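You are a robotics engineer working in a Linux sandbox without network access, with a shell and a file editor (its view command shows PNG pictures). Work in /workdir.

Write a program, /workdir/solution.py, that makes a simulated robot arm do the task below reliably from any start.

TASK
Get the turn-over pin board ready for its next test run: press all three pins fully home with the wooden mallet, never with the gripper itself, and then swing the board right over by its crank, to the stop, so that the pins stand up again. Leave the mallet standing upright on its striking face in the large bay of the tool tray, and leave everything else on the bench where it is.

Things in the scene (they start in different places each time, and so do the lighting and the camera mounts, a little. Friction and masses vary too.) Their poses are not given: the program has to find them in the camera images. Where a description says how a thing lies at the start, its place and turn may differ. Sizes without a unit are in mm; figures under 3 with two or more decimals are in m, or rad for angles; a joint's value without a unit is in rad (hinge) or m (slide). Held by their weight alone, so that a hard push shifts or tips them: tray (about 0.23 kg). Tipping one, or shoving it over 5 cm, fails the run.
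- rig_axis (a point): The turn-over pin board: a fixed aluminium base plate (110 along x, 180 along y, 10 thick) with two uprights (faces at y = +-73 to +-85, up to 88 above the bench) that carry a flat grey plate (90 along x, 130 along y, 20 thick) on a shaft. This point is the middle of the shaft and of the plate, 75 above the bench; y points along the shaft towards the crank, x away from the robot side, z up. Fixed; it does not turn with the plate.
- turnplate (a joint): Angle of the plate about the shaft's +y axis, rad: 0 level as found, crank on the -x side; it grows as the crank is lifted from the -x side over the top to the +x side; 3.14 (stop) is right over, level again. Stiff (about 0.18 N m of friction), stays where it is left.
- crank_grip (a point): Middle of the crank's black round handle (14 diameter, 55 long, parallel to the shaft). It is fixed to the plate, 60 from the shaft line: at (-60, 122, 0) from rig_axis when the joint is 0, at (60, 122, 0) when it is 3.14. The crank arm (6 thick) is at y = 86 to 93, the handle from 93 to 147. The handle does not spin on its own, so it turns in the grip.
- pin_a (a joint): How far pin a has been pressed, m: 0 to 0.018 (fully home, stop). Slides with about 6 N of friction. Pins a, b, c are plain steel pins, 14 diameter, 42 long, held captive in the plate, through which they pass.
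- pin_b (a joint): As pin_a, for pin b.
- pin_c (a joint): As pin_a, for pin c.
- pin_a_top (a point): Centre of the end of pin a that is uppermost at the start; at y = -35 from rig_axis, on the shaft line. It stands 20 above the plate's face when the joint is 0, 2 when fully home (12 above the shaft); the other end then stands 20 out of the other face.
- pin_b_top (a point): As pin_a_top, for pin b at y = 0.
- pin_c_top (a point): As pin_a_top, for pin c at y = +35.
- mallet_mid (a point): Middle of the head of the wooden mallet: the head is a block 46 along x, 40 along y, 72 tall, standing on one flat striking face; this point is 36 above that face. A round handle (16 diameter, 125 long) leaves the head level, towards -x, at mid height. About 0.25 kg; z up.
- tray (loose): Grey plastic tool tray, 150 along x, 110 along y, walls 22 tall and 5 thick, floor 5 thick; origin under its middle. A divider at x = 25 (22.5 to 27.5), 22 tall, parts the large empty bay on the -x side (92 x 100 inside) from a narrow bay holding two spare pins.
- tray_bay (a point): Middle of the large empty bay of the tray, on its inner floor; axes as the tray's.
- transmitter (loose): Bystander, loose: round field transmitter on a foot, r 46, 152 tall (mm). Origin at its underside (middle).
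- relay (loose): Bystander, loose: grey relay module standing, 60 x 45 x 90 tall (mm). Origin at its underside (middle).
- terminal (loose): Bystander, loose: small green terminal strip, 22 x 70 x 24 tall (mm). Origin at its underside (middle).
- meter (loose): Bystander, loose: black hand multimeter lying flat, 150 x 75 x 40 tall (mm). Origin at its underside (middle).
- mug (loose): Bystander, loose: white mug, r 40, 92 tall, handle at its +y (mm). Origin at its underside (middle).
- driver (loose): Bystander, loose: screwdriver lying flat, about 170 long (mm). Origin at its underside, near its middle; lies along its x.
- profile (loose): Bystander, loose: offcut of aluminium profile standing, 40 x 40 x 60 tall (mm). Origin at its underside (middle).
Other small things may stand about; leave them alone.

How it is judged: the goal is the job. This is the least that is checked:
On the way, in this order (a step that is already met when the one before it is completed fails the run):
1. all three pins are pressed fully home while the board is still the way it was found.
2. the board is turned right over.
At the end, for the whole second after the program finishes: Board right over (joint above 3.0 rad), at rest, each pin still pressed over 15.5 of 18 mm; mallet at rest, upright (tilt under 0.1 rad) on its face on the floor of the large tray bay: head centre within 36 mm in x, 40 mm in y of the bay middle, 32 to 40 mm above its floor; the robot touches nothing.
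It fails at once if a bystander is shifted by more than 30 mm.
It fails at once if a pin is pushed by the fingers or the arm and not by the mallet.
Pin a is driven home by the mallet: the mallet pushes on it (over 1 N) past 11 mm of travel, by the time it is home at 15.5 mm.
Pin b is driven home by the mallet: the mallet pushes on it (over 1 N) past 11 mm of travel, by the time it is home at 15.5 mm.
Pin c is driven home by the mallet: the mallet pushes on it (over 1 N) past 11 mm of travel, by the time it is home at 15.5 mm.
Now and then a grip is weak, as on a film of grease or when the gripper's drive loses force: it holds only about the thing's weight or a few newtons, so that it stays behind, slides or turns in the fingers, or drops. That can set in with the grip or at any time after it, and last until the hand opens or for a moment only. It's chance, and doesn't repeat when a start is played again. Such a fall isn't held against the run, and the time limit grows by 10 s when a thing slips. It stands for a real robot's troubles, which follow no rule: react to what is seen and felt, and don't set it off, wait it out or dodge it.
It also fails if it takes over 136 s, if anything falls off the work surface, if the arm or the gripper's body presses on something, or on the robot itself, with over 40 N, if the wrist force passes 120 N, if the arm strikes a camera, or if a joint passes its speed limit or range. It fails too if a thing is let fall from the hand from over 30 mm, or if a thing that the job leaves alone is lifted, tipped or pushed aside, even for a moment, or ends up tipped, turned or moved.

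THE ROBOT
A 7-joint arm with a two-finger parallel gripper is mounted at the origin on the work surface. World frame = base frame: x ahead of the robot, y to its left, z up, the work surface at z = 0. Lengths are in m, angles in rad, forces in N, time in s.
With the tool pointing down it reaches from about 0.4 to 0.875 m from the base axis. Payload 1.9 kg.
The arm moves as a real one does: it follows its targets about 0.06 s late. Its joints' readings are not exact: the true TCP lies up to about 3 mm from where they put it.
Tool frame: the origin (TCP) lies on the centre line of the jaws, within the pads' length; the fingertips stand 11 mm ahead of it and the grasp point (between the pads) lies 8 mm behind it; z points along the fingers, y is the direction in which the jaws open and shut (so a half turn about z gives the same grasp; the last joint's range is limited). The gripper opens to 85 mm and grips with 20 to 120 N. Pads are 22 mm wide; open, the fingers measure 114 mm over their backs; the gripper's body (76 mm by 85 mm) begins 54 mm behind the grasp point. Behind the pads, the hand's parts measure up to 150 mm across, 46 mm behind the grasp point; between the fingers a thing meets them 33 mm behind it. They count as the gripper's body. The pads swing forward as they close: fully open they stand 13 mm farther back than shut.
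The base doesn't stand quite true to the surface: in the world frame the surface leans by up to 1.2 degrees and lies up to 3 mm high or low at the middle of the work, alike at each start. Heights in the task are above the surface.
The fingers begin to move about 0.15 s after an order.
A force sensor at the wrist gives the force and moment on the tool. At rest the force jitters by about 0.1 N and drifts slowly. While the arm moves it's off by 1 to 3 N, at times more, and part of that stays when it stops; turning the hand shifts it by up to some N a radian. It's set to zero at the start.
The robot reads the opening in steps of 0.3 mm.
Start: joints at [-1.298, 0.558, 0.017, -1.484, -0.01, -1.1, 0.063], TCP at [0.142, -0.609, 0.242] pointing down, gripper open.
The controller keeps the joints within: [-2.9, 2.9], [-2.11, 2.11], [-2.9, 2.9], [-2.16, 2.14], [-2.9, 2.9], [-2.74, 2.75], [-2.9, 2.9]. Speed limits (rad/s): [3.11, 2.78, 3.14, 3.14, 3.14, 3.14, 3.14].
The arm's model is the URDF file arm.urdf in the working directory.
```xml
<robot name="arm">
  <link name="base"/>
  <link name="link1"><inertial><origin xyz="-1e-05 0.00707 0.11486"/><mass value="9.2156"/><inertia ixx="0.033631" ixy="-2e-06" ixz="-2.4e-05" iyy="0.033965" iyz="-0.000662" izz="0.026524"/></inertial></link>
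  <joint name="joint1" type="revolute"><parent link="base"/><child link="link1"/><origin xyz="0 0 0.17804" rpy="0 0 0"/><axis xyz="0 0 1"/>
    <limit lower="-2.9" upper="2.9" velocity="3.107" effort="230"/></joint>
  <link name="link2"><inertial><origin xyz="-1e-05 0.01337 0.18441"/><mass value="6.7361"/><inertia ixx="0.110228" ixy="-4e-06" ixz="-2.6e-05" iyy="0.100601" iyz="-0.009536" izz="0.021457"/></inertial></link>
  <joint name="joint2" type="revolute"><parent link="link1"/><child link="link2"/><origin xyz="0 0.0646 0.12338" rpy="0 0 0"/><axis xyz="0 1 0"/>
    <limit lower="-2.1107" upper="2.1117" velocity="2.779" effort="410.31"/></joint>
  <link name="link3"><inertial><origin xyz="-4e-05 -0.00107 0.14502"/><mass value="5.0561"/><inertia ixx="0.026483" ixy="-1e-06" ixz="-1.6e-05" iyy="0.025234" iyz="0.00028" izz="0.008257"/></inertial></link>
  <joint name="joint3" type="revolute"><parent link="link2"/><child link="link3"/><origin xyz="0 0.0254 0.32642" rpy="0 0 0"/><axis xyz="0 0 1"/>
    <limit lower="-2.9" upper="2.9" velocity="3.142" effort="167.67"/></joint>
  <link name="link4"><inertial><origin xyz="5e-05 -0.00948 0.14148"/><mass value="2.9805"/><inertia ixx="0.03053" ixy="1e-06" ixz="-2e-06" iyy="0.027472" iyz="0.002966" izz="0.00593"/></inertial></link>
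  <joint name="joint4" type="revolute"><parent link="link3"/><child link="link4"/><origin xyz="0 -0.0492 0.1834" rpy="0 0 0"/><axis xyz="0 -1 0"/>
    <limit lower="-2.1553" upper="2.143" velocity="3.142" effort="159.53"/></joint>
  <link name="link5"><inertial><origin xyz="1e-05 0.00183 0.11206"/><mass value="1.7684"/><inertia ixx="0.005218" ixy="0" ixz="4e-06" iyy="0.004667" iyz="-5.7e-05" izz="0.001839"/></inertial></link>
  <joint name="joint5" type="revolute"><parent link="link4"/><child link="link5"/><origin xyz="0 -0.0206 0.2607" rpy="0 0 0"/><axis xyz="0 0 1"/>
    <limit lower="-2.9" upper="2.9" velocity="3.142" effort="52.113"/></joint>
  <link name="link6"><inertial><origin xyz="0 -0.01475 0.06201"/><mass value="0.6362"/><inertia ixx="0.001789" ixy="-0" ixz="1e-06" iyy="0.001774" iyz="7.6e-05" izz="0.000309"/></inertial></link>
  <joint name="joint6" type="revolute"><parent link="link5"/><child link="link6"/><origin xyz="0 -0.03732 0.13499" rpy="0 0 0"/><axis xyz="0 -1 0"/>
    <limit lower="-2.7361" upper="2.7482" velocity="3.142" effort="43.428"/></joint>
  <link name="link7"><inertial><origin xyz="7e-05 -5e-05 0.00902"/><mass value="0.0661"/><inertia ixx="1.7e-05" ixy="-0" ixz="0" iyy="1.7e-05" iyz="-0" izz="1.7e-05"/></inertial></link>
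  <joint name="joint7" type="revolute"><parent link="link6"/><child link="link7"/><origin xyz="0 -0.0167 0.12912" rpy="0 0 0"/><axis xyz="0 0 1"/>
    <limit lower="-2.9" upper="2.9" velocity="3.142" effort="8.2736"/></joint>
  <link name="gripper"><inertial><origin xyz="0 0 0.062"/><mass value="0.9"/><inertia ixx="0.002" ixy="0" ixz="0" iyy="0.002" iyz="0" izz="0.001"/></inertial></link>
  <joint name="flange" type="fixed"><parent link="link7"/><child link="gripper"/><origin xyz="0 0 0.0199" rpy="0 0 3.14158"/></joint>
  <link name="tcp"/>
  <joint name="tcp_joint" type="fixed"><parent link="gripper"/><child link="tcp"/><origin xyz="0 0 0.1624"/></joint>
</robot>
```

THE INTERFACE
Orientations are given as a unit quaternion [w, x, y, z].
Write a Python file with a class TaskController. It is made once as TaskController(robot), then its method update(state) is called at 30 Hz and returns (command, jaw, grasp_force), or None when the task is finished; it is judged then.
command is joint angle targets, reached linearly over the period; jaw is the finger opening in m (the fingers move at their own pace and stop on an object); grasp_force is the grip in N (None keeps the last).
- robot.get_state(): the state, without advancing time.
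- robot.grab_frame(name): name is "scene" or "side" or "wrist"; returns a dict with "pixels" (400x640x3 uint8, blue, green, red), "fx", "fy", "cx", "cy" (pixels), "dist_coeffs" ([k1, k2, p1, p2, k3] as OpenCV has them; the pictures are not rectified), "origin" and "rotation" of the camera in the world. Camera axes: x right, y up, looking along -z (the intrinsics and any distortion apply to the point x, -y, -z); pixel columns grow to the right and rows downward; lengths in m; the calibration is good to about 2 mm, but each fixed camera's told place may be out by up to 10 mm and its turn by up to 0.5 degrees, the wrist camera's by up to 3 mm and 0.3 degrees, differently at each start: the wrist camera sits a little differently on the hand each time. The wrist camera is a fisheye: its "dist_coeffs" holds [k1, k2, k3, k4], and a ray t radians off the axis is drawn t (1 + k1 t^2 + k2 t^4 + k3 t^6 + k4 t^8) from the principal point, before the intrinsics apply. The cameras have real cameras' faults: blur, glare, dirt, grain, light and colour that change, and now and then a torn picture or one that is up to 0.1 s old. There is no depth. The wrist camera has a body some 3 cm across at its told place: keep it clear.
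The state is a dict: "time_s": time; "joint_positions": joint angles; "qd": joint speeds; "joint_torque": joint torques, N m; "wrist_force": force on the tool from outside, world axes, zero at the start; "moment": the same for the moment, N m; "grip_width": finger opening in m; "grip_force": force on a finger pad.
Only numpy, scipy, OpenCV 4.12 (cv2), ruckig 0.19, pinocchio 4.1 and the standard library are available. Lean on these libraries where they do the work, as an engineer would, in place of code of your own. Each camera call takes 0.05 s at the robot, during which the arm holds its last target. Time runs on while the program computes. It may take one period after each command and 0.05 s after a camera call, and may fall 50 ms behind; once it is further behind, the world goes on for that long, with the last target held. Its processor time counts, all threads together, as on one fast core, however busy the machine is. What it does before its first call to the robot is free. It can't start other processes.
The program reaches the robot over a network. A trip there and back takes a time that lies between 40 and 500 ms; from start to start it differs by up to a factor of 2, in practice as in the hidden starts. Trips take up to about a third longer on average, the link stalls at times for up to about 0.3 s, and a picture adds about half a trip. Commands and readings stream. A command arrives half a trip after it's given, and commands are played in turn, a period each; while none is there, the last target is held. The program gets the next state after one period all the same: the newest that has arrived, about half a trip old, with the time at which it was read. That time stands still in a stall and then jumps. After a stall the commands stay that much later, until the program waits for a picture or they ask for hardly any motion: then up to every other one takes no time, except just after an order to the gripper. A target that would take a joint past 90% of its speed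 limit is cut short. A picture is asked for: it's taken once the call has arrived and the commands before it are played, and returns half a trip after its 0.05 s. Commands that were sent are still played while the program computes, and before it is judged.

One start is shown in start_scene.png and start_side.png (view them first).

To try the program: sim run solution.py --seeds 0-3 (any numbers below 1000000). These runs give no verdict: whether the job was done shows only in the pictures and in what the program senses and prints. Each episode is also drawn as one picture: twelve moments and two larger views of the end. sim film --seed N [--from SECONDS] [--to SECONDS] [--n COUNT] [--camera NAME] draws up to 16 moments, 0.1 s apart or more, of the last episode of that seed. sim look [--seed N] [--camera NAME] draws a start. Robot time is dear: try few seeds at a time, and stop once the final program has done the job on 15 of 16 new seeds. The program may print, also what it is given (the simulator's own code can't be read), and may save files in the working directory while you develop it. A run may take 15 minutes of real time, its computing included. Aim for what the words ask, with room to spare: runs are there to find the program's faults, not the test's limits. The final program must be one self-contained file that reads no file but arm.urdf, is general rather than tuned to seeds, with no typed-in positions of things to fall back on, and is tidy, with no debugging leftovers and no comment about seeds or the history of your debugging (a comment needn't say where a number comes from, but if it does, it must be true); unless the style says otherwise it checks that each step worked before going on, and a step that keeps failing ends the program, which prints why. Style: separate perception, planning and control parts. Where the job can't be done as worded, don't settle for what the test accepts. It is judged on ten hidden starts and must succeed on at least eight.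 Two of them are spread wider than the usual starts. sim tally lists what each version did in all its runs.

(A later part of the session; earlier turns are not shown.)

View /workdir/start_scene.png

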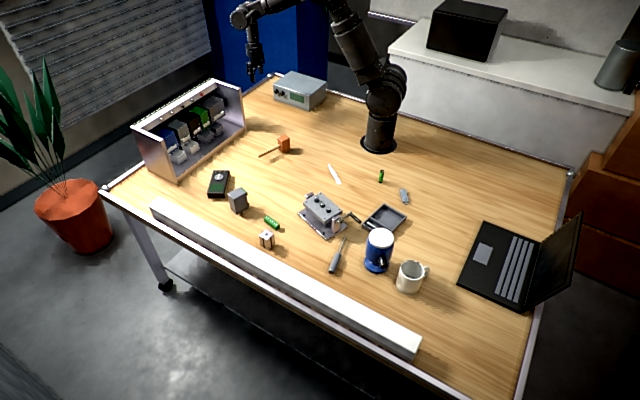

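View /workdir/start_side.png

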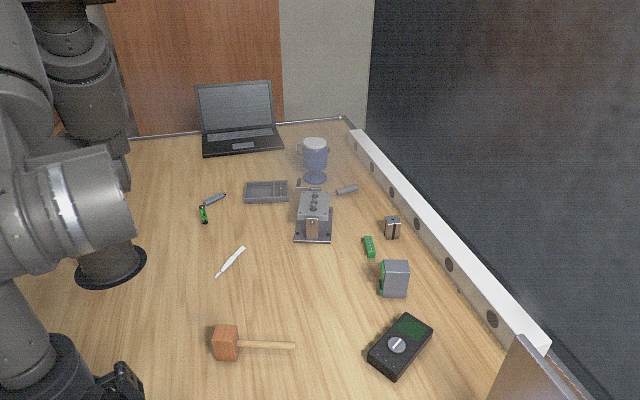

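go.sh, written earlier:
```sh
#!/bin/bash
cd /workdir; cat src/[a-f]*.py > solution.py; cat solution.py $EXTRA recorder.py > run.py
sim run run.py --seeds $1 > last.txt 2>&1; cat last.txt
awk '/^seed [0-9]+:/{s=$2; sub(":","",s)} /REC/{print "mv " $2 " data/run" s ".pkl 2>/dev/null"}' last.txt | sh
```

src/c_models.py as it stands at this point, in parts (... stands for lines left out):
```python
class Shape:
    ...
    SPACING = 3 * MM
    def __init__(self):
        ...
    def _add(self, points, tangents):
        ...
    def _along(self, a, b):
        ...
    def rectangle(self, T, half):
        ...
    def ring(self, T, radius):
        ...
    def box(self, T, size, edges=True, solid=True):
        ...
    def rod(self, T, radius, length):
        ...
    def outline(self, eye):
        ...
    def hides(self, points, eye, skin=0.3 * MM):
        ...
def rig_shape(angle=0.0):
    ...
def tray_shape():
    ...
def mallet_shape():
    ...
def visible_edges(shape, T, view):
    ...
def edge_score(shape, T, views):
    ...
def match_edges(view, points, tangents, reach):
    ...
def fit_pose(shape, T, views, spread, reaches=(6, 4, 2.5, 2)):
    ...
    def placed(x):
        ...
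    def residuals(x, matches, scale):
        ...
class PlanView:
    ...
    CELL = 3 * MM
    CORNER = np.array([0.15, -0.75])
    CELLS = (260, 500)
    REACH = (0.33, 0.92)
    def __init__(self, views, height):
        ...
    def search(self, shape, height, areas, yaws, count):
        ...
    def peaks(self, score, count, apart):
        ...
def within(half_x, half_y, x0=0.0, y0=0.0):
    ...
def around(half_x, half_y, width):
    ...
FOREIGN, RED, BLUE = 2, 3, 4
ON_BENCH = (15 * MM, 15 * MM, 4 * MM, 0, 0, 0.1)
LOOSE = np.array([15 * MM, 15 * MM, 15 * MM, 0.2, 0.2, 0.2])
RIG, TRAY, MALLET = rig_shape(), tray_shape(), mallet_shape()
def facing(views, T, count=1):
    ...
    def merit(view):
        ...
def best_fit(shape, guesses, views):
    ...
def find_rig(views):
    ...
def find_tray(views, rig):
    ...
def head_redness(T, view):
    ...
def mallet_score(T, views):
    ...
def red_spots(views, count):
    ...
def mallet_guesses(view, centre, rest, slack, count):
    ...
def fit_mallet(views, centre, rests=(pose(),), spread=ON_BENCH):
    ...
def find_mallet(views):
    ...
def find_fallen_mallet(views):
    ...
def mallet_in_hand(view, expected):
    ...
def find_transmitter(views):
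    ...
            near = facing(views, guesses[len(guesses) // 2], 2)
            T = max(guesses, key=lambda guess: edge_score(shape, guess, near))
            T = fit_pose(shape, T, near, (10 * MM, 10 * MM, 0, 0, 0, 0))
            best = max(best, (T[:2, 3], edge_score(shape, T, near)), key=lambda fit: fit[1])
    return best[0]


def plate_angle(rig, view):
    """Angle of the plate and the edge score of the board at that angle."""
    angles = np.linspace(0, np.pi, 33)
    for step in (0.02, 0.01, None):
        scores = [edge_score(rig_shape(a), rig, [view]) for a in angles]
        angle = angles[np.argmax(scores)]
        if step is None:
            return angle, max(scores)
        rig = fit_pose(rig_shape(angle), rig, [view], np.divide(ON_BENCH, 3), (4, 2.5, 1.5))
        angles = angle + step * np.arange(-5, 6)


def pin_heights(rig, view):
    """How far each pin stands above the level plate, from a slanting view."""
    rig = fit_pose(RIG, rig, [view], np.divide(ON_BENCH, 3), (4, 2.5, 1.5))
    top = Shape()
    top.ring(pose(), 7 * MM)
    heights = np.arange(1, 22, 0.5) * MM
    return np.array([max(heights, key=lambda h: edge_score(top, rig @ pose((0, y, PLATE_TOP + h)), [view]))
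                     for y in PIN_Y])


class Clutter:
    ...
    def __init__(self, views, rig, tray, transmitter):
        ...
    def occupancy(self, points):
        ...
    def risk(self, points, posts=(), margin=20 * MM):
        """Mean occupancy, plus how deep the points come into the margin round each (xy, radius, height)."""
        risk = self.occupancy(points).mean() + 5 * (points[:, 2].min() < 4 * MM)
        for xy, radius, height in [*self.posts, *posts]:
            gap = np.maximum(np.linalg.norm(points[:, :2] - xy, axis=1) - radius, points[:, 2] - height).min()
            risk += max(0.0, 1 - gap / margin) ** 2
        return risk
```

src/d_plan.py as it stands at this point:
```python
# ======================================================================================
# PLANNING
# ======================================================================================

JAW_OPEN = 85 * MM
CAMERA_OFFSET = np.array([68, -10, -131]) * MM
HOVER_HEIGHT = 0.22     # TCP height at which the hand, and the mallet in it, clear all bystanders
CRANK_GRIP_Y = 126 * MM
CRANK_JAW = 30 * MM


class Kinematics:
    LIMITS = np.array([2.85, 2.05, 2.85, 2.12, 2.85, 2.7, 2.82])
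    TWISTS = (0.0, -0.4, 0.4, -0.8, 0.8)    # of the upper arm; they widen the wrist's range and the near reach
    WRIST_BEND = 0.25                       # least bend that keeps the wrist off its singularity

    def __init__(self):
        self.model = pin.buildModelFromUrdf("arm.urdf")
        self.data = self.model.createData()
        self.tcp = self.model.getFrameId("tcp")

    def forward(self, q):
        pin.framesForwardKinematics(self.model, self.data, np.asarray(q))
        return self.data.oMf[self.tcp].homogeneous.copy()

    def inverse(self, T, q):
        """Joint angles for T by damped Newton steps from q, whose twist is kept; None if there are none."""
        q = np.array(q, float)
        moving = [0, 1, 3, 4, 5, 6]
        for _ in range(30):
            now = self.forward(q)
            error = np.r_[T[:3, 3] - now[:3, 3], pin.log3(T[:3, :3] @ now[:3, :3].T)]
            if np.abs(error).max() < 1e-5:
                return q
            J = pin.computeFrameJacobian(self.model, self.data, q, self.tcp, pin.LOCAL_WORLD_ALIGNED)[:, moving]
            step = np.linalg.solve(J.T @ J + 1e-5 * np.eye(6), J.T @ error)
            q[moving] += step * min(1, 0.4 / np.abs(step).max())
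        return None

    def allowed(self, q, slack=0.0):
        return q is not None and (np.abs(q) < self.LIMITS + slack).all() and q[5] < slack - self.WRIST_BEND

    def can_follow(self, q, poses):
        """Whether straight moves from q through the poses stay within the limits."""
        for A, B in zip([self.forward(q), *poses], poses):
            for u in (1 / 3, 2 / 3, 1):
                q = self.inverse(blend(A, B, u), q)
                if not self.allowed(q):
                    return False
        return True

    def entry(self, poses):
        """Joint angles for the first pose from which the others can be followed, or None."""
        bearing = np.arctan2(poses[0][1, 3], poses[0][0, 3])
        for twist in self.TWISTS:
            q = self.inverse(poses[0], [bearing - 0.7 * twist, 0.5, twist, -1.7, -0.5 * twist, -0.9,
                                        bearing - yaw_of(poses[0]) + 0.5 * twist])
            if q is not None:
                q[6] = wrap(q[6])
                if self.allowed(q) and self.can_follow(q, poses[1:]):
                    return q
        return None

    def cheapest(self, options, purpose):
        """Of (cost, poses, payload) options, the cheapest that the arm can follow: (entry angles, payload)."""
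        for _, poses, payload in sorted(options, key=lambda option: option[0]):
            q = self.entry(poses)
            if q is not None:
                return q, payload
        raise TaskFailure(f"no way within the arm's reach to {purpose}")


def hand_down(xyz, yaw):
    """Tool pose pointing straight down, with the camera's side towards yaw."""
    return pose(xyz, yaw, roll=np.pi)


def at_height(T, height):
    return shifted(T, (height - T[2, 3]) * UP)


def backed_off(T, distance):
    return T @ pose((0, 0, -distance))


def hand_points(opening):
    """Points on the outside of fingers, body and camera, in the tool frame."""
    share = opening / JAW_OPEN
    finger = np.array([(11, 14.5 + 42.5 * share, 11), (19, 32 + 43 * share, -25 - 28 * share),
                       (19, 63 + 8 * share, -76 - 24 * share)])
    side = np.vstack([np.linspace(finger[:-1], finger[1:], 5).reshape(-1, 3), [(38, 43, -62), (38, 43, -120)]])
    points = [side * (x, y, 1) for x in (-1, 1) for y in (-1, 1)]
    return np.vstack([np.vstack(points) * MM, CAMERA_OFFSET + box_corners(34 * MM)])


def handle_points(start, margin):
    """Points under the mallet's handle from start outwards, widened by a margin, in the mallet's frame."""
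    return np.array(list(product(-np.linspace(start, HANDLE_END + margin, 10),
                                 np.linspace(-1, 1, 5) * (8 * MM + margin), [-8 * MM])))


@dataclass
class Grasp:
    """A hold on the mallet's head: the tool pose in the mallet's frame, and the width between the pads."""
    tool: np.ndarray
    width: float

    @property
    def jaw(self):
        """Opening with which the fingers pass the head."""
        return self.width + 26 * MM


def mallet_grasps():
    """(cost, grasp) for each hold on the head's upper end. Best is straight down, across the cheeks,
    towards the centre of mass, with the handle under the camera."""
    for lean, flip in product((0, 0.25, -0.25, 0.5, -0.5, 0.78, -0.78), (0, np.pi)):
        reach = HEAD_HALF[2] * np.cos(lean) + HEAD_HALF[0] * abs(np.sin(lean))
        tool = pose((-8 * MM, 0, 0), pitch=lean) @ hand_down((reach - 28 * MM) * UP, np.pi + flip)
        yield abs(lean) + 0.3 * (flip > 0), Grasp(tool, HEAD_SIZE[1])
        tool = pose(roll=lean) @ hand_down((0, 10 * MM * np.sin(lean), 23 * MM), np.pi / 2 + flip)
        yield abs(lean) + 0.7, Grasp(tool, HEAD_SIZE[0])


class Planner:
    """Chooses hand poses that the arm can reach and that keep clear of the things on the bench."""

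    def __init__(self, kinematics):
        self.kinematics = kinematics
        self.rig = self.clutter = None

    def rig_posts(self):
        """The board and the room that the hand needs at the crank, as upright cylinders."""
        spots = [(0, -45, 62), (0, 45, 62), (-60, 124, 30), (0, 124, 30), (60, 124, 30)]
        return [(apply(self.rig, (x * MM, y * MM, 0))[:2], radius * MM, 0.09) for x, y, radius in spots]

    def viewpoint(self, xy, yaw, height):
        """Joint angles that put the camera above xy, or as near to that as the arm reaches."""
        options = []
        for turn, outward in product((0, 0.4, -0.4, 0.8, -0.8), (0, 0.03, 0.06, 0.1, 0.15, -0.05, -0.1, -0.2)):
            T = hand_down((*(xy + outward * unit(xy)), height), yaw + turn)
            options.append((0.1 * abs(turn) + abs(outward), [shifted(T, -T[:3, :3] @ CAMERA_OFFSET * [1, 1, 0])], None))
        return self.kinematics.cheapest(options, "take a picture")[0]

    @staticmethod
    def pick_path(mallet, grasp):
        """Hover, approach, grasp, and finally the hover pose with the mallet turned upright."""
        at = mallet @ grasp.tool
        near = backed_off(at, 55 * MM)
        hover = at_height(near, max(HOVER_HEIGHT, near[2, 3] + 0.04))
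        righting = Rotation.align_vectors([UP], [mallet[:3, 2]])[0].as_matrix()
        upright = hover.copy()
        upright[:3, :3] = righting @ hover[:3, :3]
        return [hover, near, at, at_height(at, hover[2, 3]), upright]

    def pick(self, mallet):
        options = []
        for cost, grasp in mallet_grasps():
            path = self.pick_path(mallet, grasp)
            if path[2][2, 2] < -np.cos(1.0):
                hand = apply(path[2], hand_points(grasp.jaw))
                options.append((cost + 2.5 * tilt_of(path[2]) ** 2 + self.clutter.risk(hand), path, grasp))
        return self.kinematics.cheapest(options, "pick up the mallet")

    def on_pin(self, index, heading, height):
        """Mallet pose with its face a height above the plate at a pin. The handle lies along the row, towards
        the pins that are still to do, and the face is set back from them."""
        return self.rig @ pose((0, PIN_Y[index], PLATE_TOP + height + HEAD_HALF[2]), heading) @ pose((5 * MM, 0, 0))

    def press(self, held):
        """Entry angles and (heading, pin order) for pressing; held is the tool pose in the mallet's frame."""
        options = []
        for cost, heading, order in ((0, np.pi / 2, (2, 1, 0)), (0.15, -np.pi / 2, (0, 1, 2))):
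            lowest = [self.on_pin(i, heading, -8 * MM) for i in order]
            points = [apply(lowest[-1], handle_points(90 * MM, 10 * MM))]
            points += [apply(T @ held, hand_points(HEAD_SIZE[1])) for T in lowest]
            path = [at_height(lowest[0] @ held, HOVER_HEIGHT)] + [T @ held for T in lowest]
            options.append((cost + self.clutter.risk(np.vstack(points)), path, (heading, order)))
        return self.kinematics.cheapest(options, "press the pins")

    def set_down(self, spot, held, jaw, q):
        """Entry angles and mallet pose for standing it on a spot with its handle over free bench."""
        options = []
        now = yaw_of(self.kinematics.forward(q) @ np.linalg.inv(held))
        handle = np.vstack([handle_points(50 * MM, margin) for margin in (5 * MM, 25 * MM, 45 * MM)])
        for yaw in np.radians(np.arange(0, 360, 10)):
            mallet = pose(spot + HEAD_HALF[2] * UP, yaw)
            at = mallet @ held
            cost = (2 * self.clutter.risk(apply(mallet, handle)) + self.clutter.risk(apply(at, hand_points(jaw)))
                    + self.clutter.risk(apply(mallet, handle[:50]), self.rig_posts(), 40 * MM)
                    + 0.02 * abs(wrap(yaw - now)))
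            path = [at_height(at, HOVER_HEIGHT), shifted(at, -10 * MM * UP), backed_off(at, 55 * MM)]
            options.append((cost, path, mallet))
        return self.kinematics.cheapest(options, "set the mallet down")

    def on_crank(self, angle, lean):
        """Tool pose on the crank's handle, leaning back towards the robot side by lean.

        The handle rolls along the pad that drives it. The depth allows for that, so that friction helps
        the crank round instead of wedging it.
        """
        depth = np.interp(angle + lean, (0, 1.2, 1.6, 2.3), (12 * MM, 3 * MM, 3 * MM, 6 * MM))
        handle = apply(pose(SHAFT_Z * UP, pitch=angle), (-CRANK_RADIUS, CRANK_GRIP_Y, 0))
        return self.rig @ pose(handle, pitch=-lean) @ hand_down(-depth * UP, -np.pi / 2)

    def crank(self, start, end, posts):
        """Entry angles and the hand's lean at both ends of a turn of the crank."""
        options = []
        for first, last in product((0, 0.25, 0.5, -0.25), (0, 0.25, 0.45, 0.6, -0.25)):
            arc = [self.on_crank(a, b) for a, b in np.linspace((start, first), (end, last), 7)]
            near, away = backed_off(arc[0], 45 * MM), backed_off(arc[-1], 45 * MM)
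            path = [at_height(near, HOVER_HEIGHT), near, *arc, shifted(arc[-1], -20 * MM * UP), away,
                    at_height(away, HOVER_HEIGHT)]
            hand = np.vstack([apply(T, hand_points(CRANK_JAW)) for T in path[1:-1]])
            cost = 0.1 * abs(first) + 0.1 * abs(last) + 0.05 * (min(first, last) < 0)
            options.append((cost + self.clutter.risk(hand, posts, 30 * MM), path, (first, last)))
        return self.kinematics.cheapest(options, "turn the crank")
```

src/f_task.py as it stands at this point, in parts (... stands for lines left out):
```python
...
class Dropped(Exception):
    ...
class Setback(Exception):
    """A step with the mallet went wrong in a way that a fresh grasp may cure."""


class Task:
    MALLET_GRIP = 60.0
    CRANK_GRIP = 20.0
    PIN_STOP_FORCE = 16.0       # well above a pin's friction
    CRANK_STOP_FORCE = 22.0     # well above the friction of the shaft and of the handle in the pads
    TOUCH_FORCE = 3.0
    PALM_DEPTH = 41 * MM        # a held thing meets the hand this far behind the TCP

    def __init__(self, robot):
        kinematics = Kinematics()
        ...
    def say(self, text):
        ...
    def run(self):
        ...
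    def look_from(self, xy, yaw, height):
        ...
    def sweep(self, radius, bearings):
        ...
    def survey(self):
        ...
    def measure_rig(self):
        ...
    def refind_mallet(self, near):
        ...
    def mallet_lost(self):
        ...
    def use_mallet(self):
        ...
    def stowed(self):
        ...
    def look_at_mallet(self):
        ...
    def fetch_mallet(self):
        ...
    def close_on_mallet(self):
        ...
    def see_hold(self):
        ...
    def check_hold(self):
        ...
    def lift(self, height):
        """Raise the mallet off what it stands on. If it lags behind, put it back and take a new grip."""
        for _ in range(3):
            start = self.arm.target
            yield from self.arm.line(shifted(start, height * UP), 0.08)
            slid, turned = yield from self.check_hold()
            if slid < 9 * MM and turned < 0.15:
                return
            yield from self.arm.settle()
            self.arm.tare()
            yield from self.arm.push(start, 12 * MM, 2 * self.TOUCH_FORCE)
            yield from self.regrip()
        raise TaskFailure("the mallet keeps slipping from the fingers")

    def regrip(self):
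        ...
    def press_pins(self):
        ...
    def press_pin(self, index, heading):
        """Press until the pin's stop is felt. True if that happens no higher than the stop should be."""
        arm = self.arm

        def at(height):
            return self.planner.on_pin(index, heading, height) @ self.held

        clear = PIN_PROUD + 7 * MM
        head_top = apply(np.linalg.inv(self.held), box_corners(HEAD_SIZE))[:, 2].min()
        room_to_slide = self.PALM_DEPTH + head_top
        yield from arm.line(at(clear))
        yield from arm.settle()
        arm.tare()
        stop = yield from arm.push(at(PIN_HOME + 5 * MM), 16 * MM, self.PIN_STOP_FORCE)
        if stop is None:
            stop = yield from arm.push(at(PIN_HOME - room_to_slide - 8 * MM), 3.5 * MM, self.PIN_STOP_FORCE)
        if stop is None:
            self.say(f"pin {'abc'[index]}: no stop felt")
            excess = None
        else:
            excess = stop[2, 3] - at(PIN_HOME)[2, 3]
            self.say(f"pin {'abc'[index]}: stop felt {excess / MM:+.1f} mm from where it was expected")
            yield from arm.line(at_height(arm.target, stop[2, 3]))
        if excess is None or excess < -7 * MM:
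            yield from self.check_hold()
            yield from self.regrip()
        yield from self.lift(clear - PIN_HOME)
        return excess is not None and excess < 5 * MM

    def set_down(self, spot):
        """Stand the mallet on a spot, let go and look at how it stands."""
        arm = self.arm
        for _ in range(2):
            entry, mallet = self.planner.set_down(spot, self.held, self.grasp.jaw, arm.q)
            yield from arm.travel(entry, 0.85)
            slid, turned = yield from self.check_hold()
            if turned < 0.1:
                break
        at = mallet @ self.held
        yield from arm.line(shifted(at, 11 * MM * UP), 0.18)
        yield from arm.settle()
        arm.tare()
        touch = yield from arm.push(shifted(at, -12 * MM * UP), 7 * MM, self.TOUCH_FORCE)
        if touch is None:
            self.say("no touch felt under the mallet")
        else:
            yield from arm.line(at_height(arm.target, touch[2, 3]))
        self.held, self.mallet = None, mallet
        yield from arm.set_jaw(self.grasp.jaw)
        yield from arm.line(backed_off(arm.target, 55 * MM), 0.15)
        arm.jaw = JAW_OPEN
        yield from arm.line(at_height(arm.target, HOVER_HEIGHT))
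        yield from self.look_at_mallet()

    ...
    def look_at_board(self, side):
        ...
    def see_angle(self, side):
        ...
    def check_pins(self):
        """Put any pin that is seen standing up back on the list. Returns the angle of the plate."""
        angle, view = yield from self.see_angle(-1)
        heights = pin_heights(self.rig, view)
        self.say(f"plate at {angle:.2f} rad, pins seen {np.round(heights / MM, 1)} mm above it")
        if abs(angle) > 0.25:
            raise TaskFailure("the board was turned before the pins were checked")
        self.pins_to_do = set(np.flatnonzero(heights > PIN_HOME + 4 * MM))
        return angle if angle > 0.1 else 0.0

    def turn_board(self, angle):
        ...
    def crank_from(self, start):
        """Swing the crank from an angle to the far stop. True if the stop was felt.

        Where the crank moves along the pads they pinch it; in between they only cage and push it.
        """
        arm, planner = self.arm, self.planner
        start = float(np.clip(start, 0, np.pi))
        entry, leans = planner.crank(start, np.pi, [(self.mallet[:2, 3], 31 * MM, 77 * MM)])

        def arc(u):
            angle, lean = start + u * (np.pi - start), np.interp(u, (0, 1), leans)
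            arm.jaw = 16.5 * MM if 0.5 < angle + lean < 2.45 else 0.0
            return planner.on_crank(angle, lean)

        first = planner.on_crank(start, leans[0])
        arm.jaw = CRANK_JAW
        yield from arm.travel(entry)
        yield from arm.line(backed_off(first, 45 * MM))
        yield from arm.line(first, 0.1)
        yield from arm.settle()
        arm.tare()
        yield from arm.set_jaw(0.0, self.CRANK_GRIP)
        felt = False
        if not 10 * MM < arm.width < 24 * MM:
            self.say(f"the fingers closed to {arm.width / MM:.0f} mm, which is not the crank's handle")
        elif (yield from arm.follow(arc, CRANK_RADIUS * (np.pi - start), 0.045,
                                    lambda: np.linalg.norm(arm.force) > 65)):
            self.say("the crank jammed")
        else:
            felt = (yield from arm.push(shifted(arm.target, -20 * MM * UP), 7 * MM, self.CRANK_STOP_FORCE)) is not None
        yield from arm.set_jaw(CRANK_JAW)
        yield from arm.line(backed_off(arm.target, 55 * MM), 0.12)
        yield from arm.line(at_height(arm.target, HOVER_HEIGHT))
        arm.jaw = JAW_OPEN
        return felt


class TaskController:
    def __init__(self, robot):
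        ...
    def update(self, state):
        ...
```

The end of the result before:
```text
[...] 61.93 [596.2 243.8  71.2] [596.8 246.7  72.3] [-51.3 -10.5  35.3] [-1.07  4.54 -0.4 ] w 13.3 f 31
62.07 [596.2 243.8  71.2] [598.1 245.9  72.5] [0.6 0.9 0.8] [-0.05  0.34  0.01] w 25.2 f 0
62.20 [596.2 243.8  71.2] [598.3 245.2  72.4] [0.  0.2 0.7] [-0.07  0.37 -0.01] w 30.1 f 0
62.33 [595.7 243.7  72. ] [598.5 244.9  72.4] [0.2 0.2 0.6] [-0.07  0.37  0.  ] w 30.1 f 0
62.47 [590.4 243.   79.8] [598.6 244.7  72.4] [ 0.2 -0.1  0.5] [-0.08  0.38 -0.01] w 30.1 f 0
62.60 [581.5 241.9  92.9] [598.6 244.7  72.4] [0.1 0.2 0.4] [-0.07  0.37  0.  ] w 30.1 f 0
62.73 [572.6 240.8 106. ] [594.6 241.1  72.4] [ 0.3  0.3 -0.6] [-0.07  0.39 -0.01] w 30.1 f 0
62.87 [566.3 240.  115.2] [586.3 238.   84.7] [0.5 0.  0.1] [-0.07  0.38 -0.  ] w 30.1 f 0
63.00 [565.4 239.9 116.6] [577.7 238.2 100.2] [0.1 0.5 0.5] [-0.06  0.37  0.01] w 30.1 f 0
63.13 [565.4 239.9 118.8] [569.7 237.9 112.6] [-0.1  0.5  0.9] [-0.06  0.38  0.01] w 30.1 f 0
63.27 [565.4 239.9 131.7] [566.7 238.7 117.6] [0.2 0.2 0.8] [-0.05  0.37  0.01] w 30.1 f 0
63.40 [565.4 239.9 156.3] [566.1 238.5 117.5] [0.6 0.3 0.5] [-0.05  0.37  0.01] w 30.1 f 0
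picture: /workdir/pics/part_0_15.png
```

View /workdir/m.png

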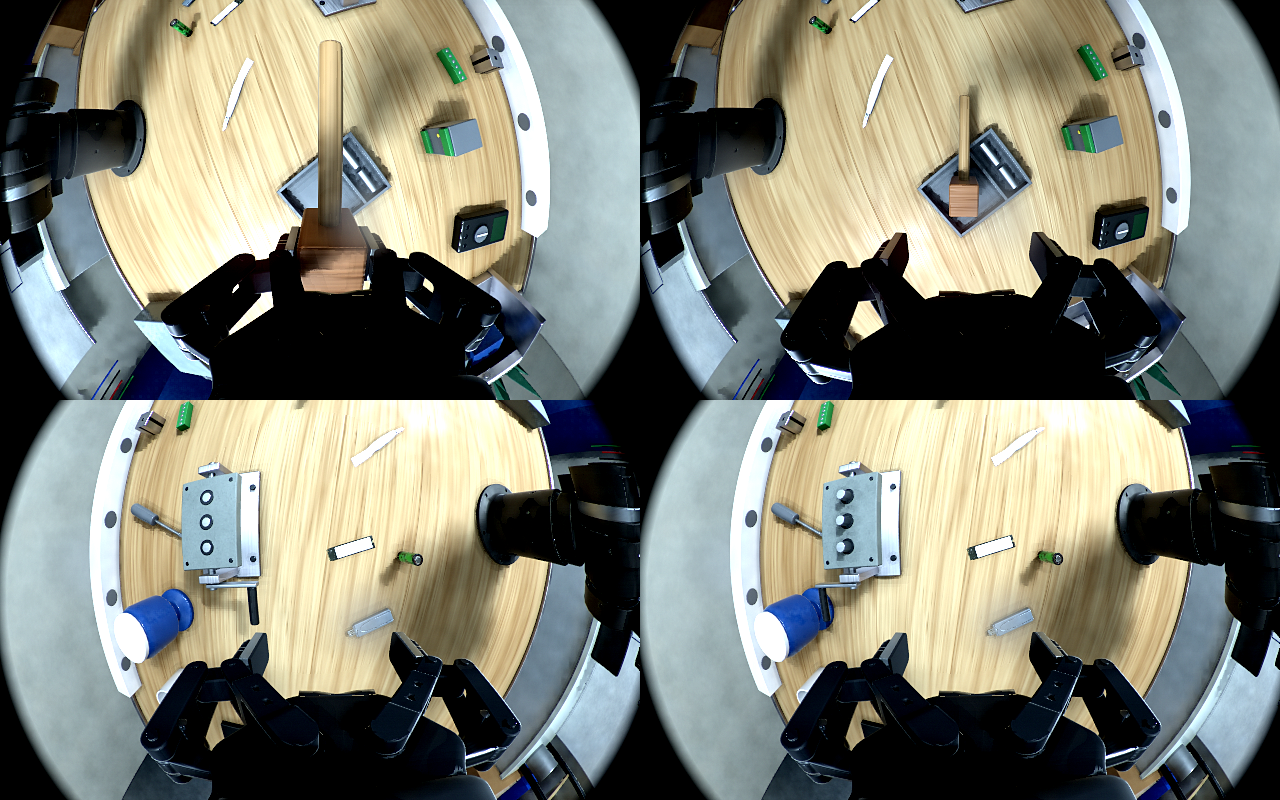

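```bash
cd /workdir; cat > t8.py <<'E'
exec(open('an.py').read())
fr,log=load(15)
vs=[View(f) for f in fr[:3]]; R,_=find_rig(vs)
fits=[fit_pose(RIG,R,[View(f)],ON_BENCH) for f in fr[3:5]]; print([ (f[:3,3],yaw_of(f)) for f in fits]); R=blend(*fits,.5)
ims=[]
for k in (3,4,-2,-1):
    v=View(fr[k]); a,s=plate_angle(R,v); print(k,a,s)
    base=np.pi*(a>1.5)
    out=[]
    for b in base+np.arange(-.15,.21,.05):
        T=fit_pose(rig_shape(b),R,[v],ON_BENCH); out.append((round(b,2),round(edge_score(rig_shape(b),T,[v]),2),np.round((T-R)[:3,3]*1e3,1).tolist()))
    print(*out,sep='\n')
    T=fit_pose(rig_shape(a),R,[v],ON_BENCH);ims.append(draw(rig_shape(a),T,v,85,700))
sheet(ims,2)
E
python3 t8.py
```

View /workdir/m.png

View /workdir/pics/part_0_15.png

```text
[(array([0.5455, 0.1105, 0.0007]), 0.12464919719316213), (array([0.5525, 0.1112, 0.0017]), 0.12498513354439535)]
3 2.9952431127404306 0.6378877766147729
(2.99, 0.64, [-2.9, -0.8, 0.8])
(3.04, 0.62, [-3.1, -0.8, 0.0])
(3.09, 0.63, [-3.2, -0.7, -0.3])
(3.14, 0.63, [-3.3, -0.5, -0.5])
(3.19, 0.62, [-3.5, -0.6, -0.4])
(3.24, 0.61, [-3.7, -0.5, 0.5])
(3.29, 0.59, [-4.0, -0.6, 0.9])
(3.34, 0.59, [-4.1, -0.6, 2.0])
4 0.14452431127404308 0.6649210191434023
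(-0.15, 0.61, [3.7, 0.5, 2.3])
(-0.1, 0.66, [3.7, 0.5, 1.6])
(-0.05, 0.7, [3.6, 0.4, 0.9])
(0.0, 0.71, [3.5, 0.3, 0.4])
(0.05, 0.71, [3.3, 0.1, 0.0])
(0.1, 0.69, [3.2, 0.0, 0.3])
(0.15, 0.67, [2.9, 0.0, 1.2])
(0.2, 0.64, [2.8, -0.0, 1.8])
-2 0.14452431127404308 0.5627896698939628
(-0.15, 0.63, [5.8, 0.4, 0.1])
(-0.1, 0.7, [5.7, 0.3, 0.2])
(-0.05, 0.75, [5.4, 0.2, 0.1])
(0.0, 0.74, [5.1, 0.2, 0.4])
(0.05, 0.69, [4.8, 0.1, 1.0])
(0.1, 0.63, [4.4, 0.1, 1.5])
(0.15, 0.55, [4.3, 0.1, 1.7])
(0.2, 0.49, [4.1, 0.1, 1.0])
-1 3.113417883165112 0.6922258368586378
(2.99, 0.57, [6.3, -0.0, -3.0])
(3.04, 0.64, [6.6, 0.0, -1.7])
(3.09, 0.69, [5.8, 0.1, -0.7])
(3.14, 0.67, [5.1, 0.2, 0.5])
(3.19, 0.62, [4.7, 0.2, 1.7])
(3.24, 0.56, [4.8, 0.1, 0.8])
(3.29, 0.53, [4.8, 0.1, 0.1])
(3.34, 0.49, [4.7, 0.1, -0.3])
```

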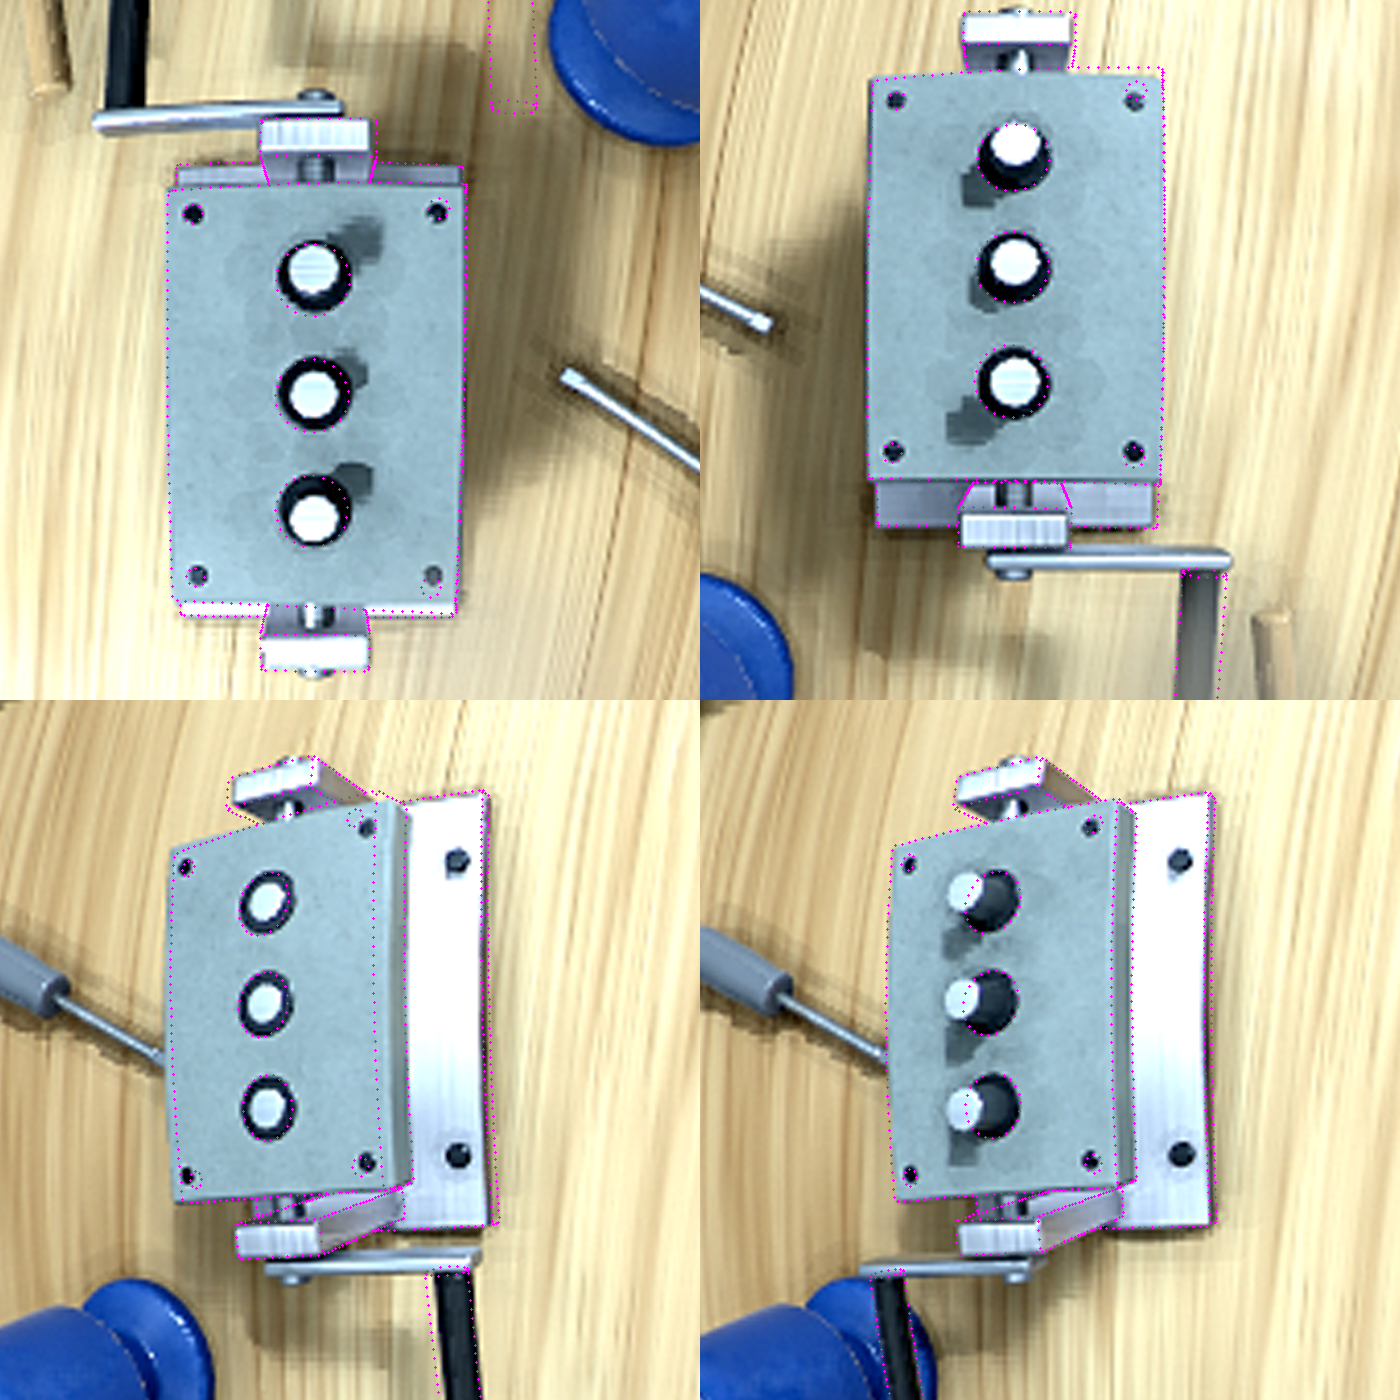

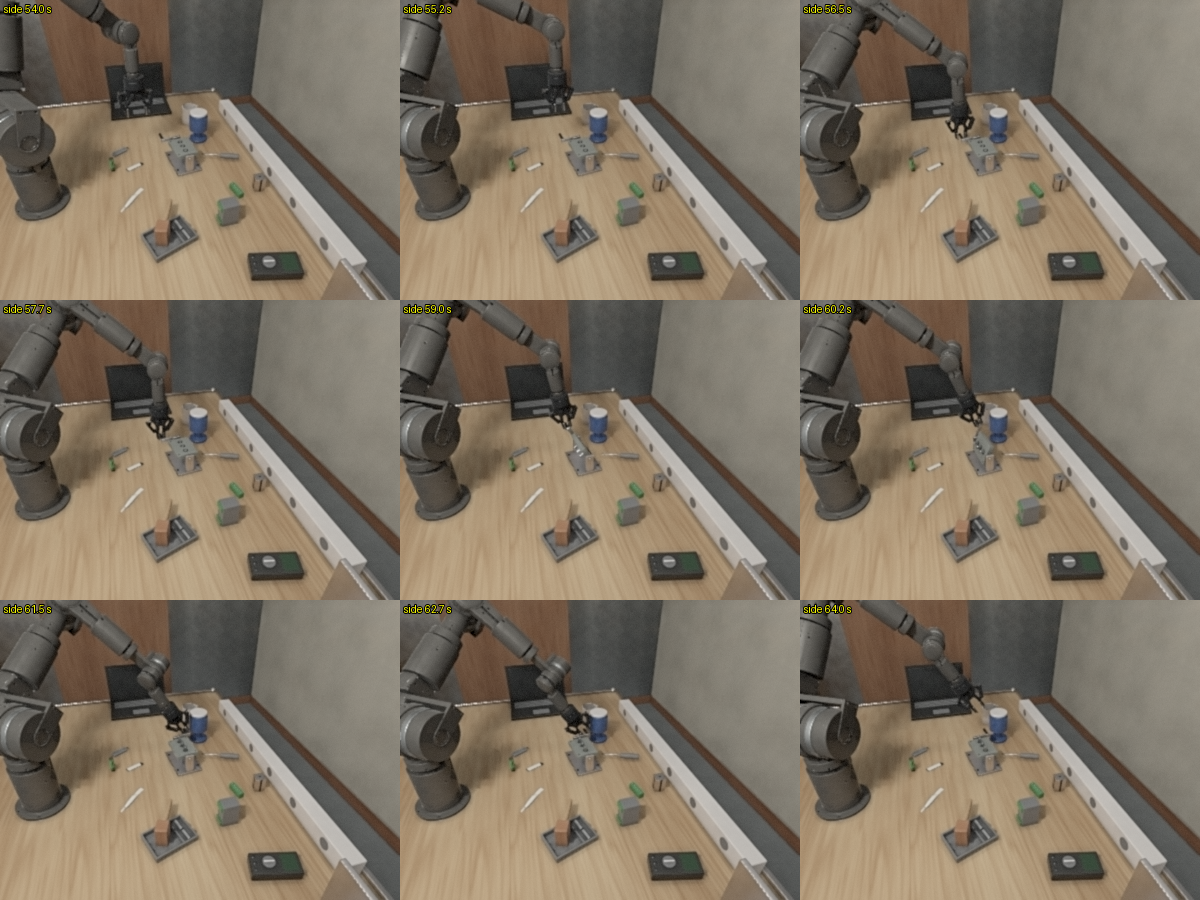

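```bash
cd /workdir; python3 - <<'E'
s=open('src/c_models.py').read()
a=s.index("def plate_angle"); b=s.index("def pin_heights")
s=s[:a]+'''def plate_angle(rig, view):
    """Angle of the plate, from a slanting view, and the edge score of the board at that angle."""
    def refit(angle, start):
        shape = rig_shape(angle)
        T = fit_pose(shape, start, [view], (*ON_BENCH[:3], 0, 0, 0.01), (5, 3, 1.5))
        return edge_score(shape, T, [view]), angle, T

    def best(fits):
        return max(fits, key=lambda fit: fit[0])

    _, _, rig = best(refit(angle, rig) for angle in np.linspace(0, np.pi, 5))
    sweep = sorted(np.linspace(0, np.pi, 41), key=lambda angle: -edge_score(rig_shape(angle), rig, [view]))
    _, angle, rig = best(refit(angle, rig) for angle in (0, np.pi, *sweep[:3]))
    score, angle, _ = best(refit(angle + step, rig) for step in np.linspace(-0.075, 0.075, 7))
    return angle, score


'''+s[b:]
s=s.replace("rig = fit_pose(RIG, rig, [view], np.divide(ON_BENCH, 3), (4, 2.5, 1.5))","rig = fit_pose(RIG, rig, [view], ON_BENCH)")
s=s.replace('''        risk = self.occupancy(points).mean() + 5''','''        risk = np.mean(self.occupancy(points) * np.where(points[:, 2] < 0.11, 1, 0.3)) + 5''')
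open('src/c_models.py','w').write(s)
s=open('src/d_plan.py').read()
s=s.replace("np.interp(angle + lean, (0, 1.2, 1.6, 2.3), (12 * MM, 3 * MM, 3 * MM, 6 * MM))","np.interp(angle + lean, (0, 1.2, 2.5, 3.8), (14 * MM, 1 * MM, 1 * MM, 13 * MM))")
s=s.replace("shifted(arc[-1], -20 * MM * UP), away","shifted(arc[-1], -CRANK_OVERTRAVEL * UP), away").replace("CRANK_JAW = 30 * MM\n","CRANK_JAW = 30 * MM\nCRANK_OVERTRAVEL = 26 * MM\n")
open('src/d_plan.py','w').write(s)
s=open('src/f_task.py').read()
s=s.replace("PIN_STOP_FORCE = 16.0 ","PIN_STOP_FORCE = 14.0 ").replace("3.5 * MM, self.PIN_STOP","3 * MM, self.PIN_STOP")
s=s.replace("shifted(start, height * UP), 0.08)","shifted(start, height * UP), 0.05)")
s=s.replace("shifted(at, 11 * MM * UP), 0.18","shifted(at, 8 * MM * UP), 0.18").replace("7 * MM, self.TOUCH_FORCE","4 * MM, self.TOUCH_FORCE")
s=s.replace("start = float(np.clip(start, 0, np.pi))\n        entry, leans = planner.crank(start, np.pi,","start = float(np.clip(start, 0, np.pi))\n        end = max(start, np.pi - 0.15)\n        entry, leans = planner.crank(start, end,")
s=s.replace("start + u * (np.pi - start)","start + u * (end - start)").replace("CRANK_RADIUS * (np.pi - start), 0.045","CRANK_RADIUS * (end - start), 0.035").replace("(arm.force) > 65","(arm.force) > 55")
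s=s.replace("16.5 * MM if 0.5 < angle + lean < 2.45 else 0.0","16.5 * MM if 0.45 < angle + lean < 2.5 else 0.0")
s=s.replace("shifted(arm.target, -20 * MM * UP), 7 * MM,","shifted(arm.target, -CRANK_OVERTRAVEL * UP), 6 * MM,")
s=s.replace("return angle if angle > 0.1 else 0.0","return angle if angle > 0.12 else 0.0")
open('src/f_task.py','w').write(s)
E
python3 - <<'E'
exec(open('t8.py').read().split("ims=[]")[0])
for k in (3,4,-2,-1):
    t=time.process_time(); print(plate_angle(R,View(fr[k])),time.process_time()-t)
E
cat >> an.py <<'E'
def phases(s):
    fr,log=load(s); t=np.array([l[0]['time_s'] for l in log]); F=np.array([l[0]['wrist_force']-l[3] for l in log]); w=np.array([l[0]['grip_width'] for l in log])
    m=(w>.036)&(w<.05)&(np.array([l[2] for l in log])==0); c=w<.02
    print(s,'mallet peak %.0f'%np.linalg.norm(F[m],axis=1).max(),'crank',np.round(np.linalg.norm(F[c],axis=1)[::9]).astype(int).tolist())
E
./go.sh 0-2,15
```

```text
[(array([0.5455, 0.1105, 0.0007]), 0.12464919719316213), (array([0.5525, 0.1112, 0.0017]), 0.12498513354439535)]
(0.024999999999999994, 0.7058643338017689) 0.3912444960000001
(0.024999999999999994, 0.7168808712400535) 0.41215938899999993
(-0.025, 0.7526203539574744) 0.4144201830000003
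(3.116592653589793, 0.6924346670178931) 0.42409863199999975
seed 0: ran (96.33 s, 3.61 s of it while the program computed)
  peaks (forces smoothed over 0.04 s; joint_speed as a share of its limit): {'wrist_N': 79.6, 'joint_speed': 0.68}
  printed:
    REC data/r_216341337.pkl
    [  6.4 s] match: board 0.53, tray 0.78, mallet 0.72
    [ 33.5 s] pin c: stop felt -11.9 mm from where it was expected
    [ 34.1 s] in the hand the mallet is 10 mm and 0.02 rad from where it was
    [ 34.1 s] taking a new grip
    [ 46.0 s] pin b: stop felt -2.3 mm from where it was expected
    [ 53.8 s] pin a: stop felt -2.0 mm from where it was expected
    [ 67.5 s] mallet stands in the bay
    [ 69.5 s] plate at -0.03 rad, pins seen [2.  1.  1.5] mm above it
    [ 75.6 s] the crank jammed
    [ 78.8 s] plate at 0.68 rad, stop not felt
    [ 94.0 s] plate at 3.12 rad, stop felt
    [ 94.0 s] done
seed 1: ran (78.26 s, 3.53 s of it while the program computed)
  peaks (forces smoothed over 0.04 s; joint_speed as a share of its limit): {'wrist_N': 65.27, 'joint_speed': 0.68}
  printed:
    REC data/r_216341354.pkl
    [  6.1 s] match: board 0.63, tray 0.82, mallet 0.78
    [ 28.5 s] pin c: stop felt +2.6 mm from where it was expected
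    [ 33.7 s] pin b: stop felt +3.7 mm from where it was expected
    [ 38.8 s] pin a: stop felt +4.0 mm from where it was expected
    [ 50.5 s] mallet stands in the bay
    [ 52.4 s] plate at 0.02 rad, pins seen [1. 1. 1.] mm above it
    [ 57.9 s] the crank jammed
    [ 60.9 s] plate at 0.68 rad, stop not felt
    [ 76.0 s] plate at 3.17 rad, stop felt
    [ 76.0 s] done
seed 2: ran (89.2 s, 3.56 s of it while the program computed)
  peaks (forces smoothed over 0.04 s; joint_speed as a share of its limit): {'wrist_N': 63.54, 'joint_speed': 0.68}
  printed:
    REC data/r_216341338.pkl
    [  6.5 s] match: board 0.61, tray 0.78, mallet 0.63
    [ 32.7 s] pin c: stop felt -0.6 mm from where it was expected
    [ 40.0 s] pin b: stop felt -0.8 mm from where it was expected
    [ 47.4 s] pin a: stop felt -1.1 mm from where it was expected
    [ 60.3 s] mallet stands in the bay
    [ 62.6 s] plate at 0.00 rad, pins seen [1.5 1.  1.5] mm above it
    [ 68.8 s] the crank jammed
    [ 71.6 s] plate at 0.66 rad, stop not felt
    [ 86.6 s] plate at 3.12 rad, stop felt
    [ 86.6 s] done
seed 15: ran (70.49 s, 3.15 s of it while the program computed)
  peaks (forces smoothed over 0.04 s; joint_speed as a share of its limit): {'wrist_N': 70.97, 'joint_speed': 0.68}
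  printed:
    REC data/r_216341529.pkl
    [  6.1 s] match: board 0.58, tray 0.80, mallet 0.86
    [ 26.1 s] pin c: stop felt +0.6 mm from where it was expected
    [ 32.4 s] pin b: stop felt +0.6 mm from where it was expected
    [ 38.5 s] pin a: stop felt +0.7 mm from where it was expected
    [ 50.9 s] mallet stands in the bay
    [ 54.0 s] plate at -0.03 rad, pins seen [1. 1. 1.] mm above it
    [ 68.3 s] plate at 3.12 rad, stop felt
    [ 68.3 s] done
seed 0 drawn, picture: /workdir/pics/film_17_0.png
seed 1 drawn, picture: /workdir/pics/film_17_1.png
seed 2 drawn, picture: /workdir/pics/film_17_2.png
seed 15 drawn, picture: /workdir/pics/film_17_15.png
4 run
```

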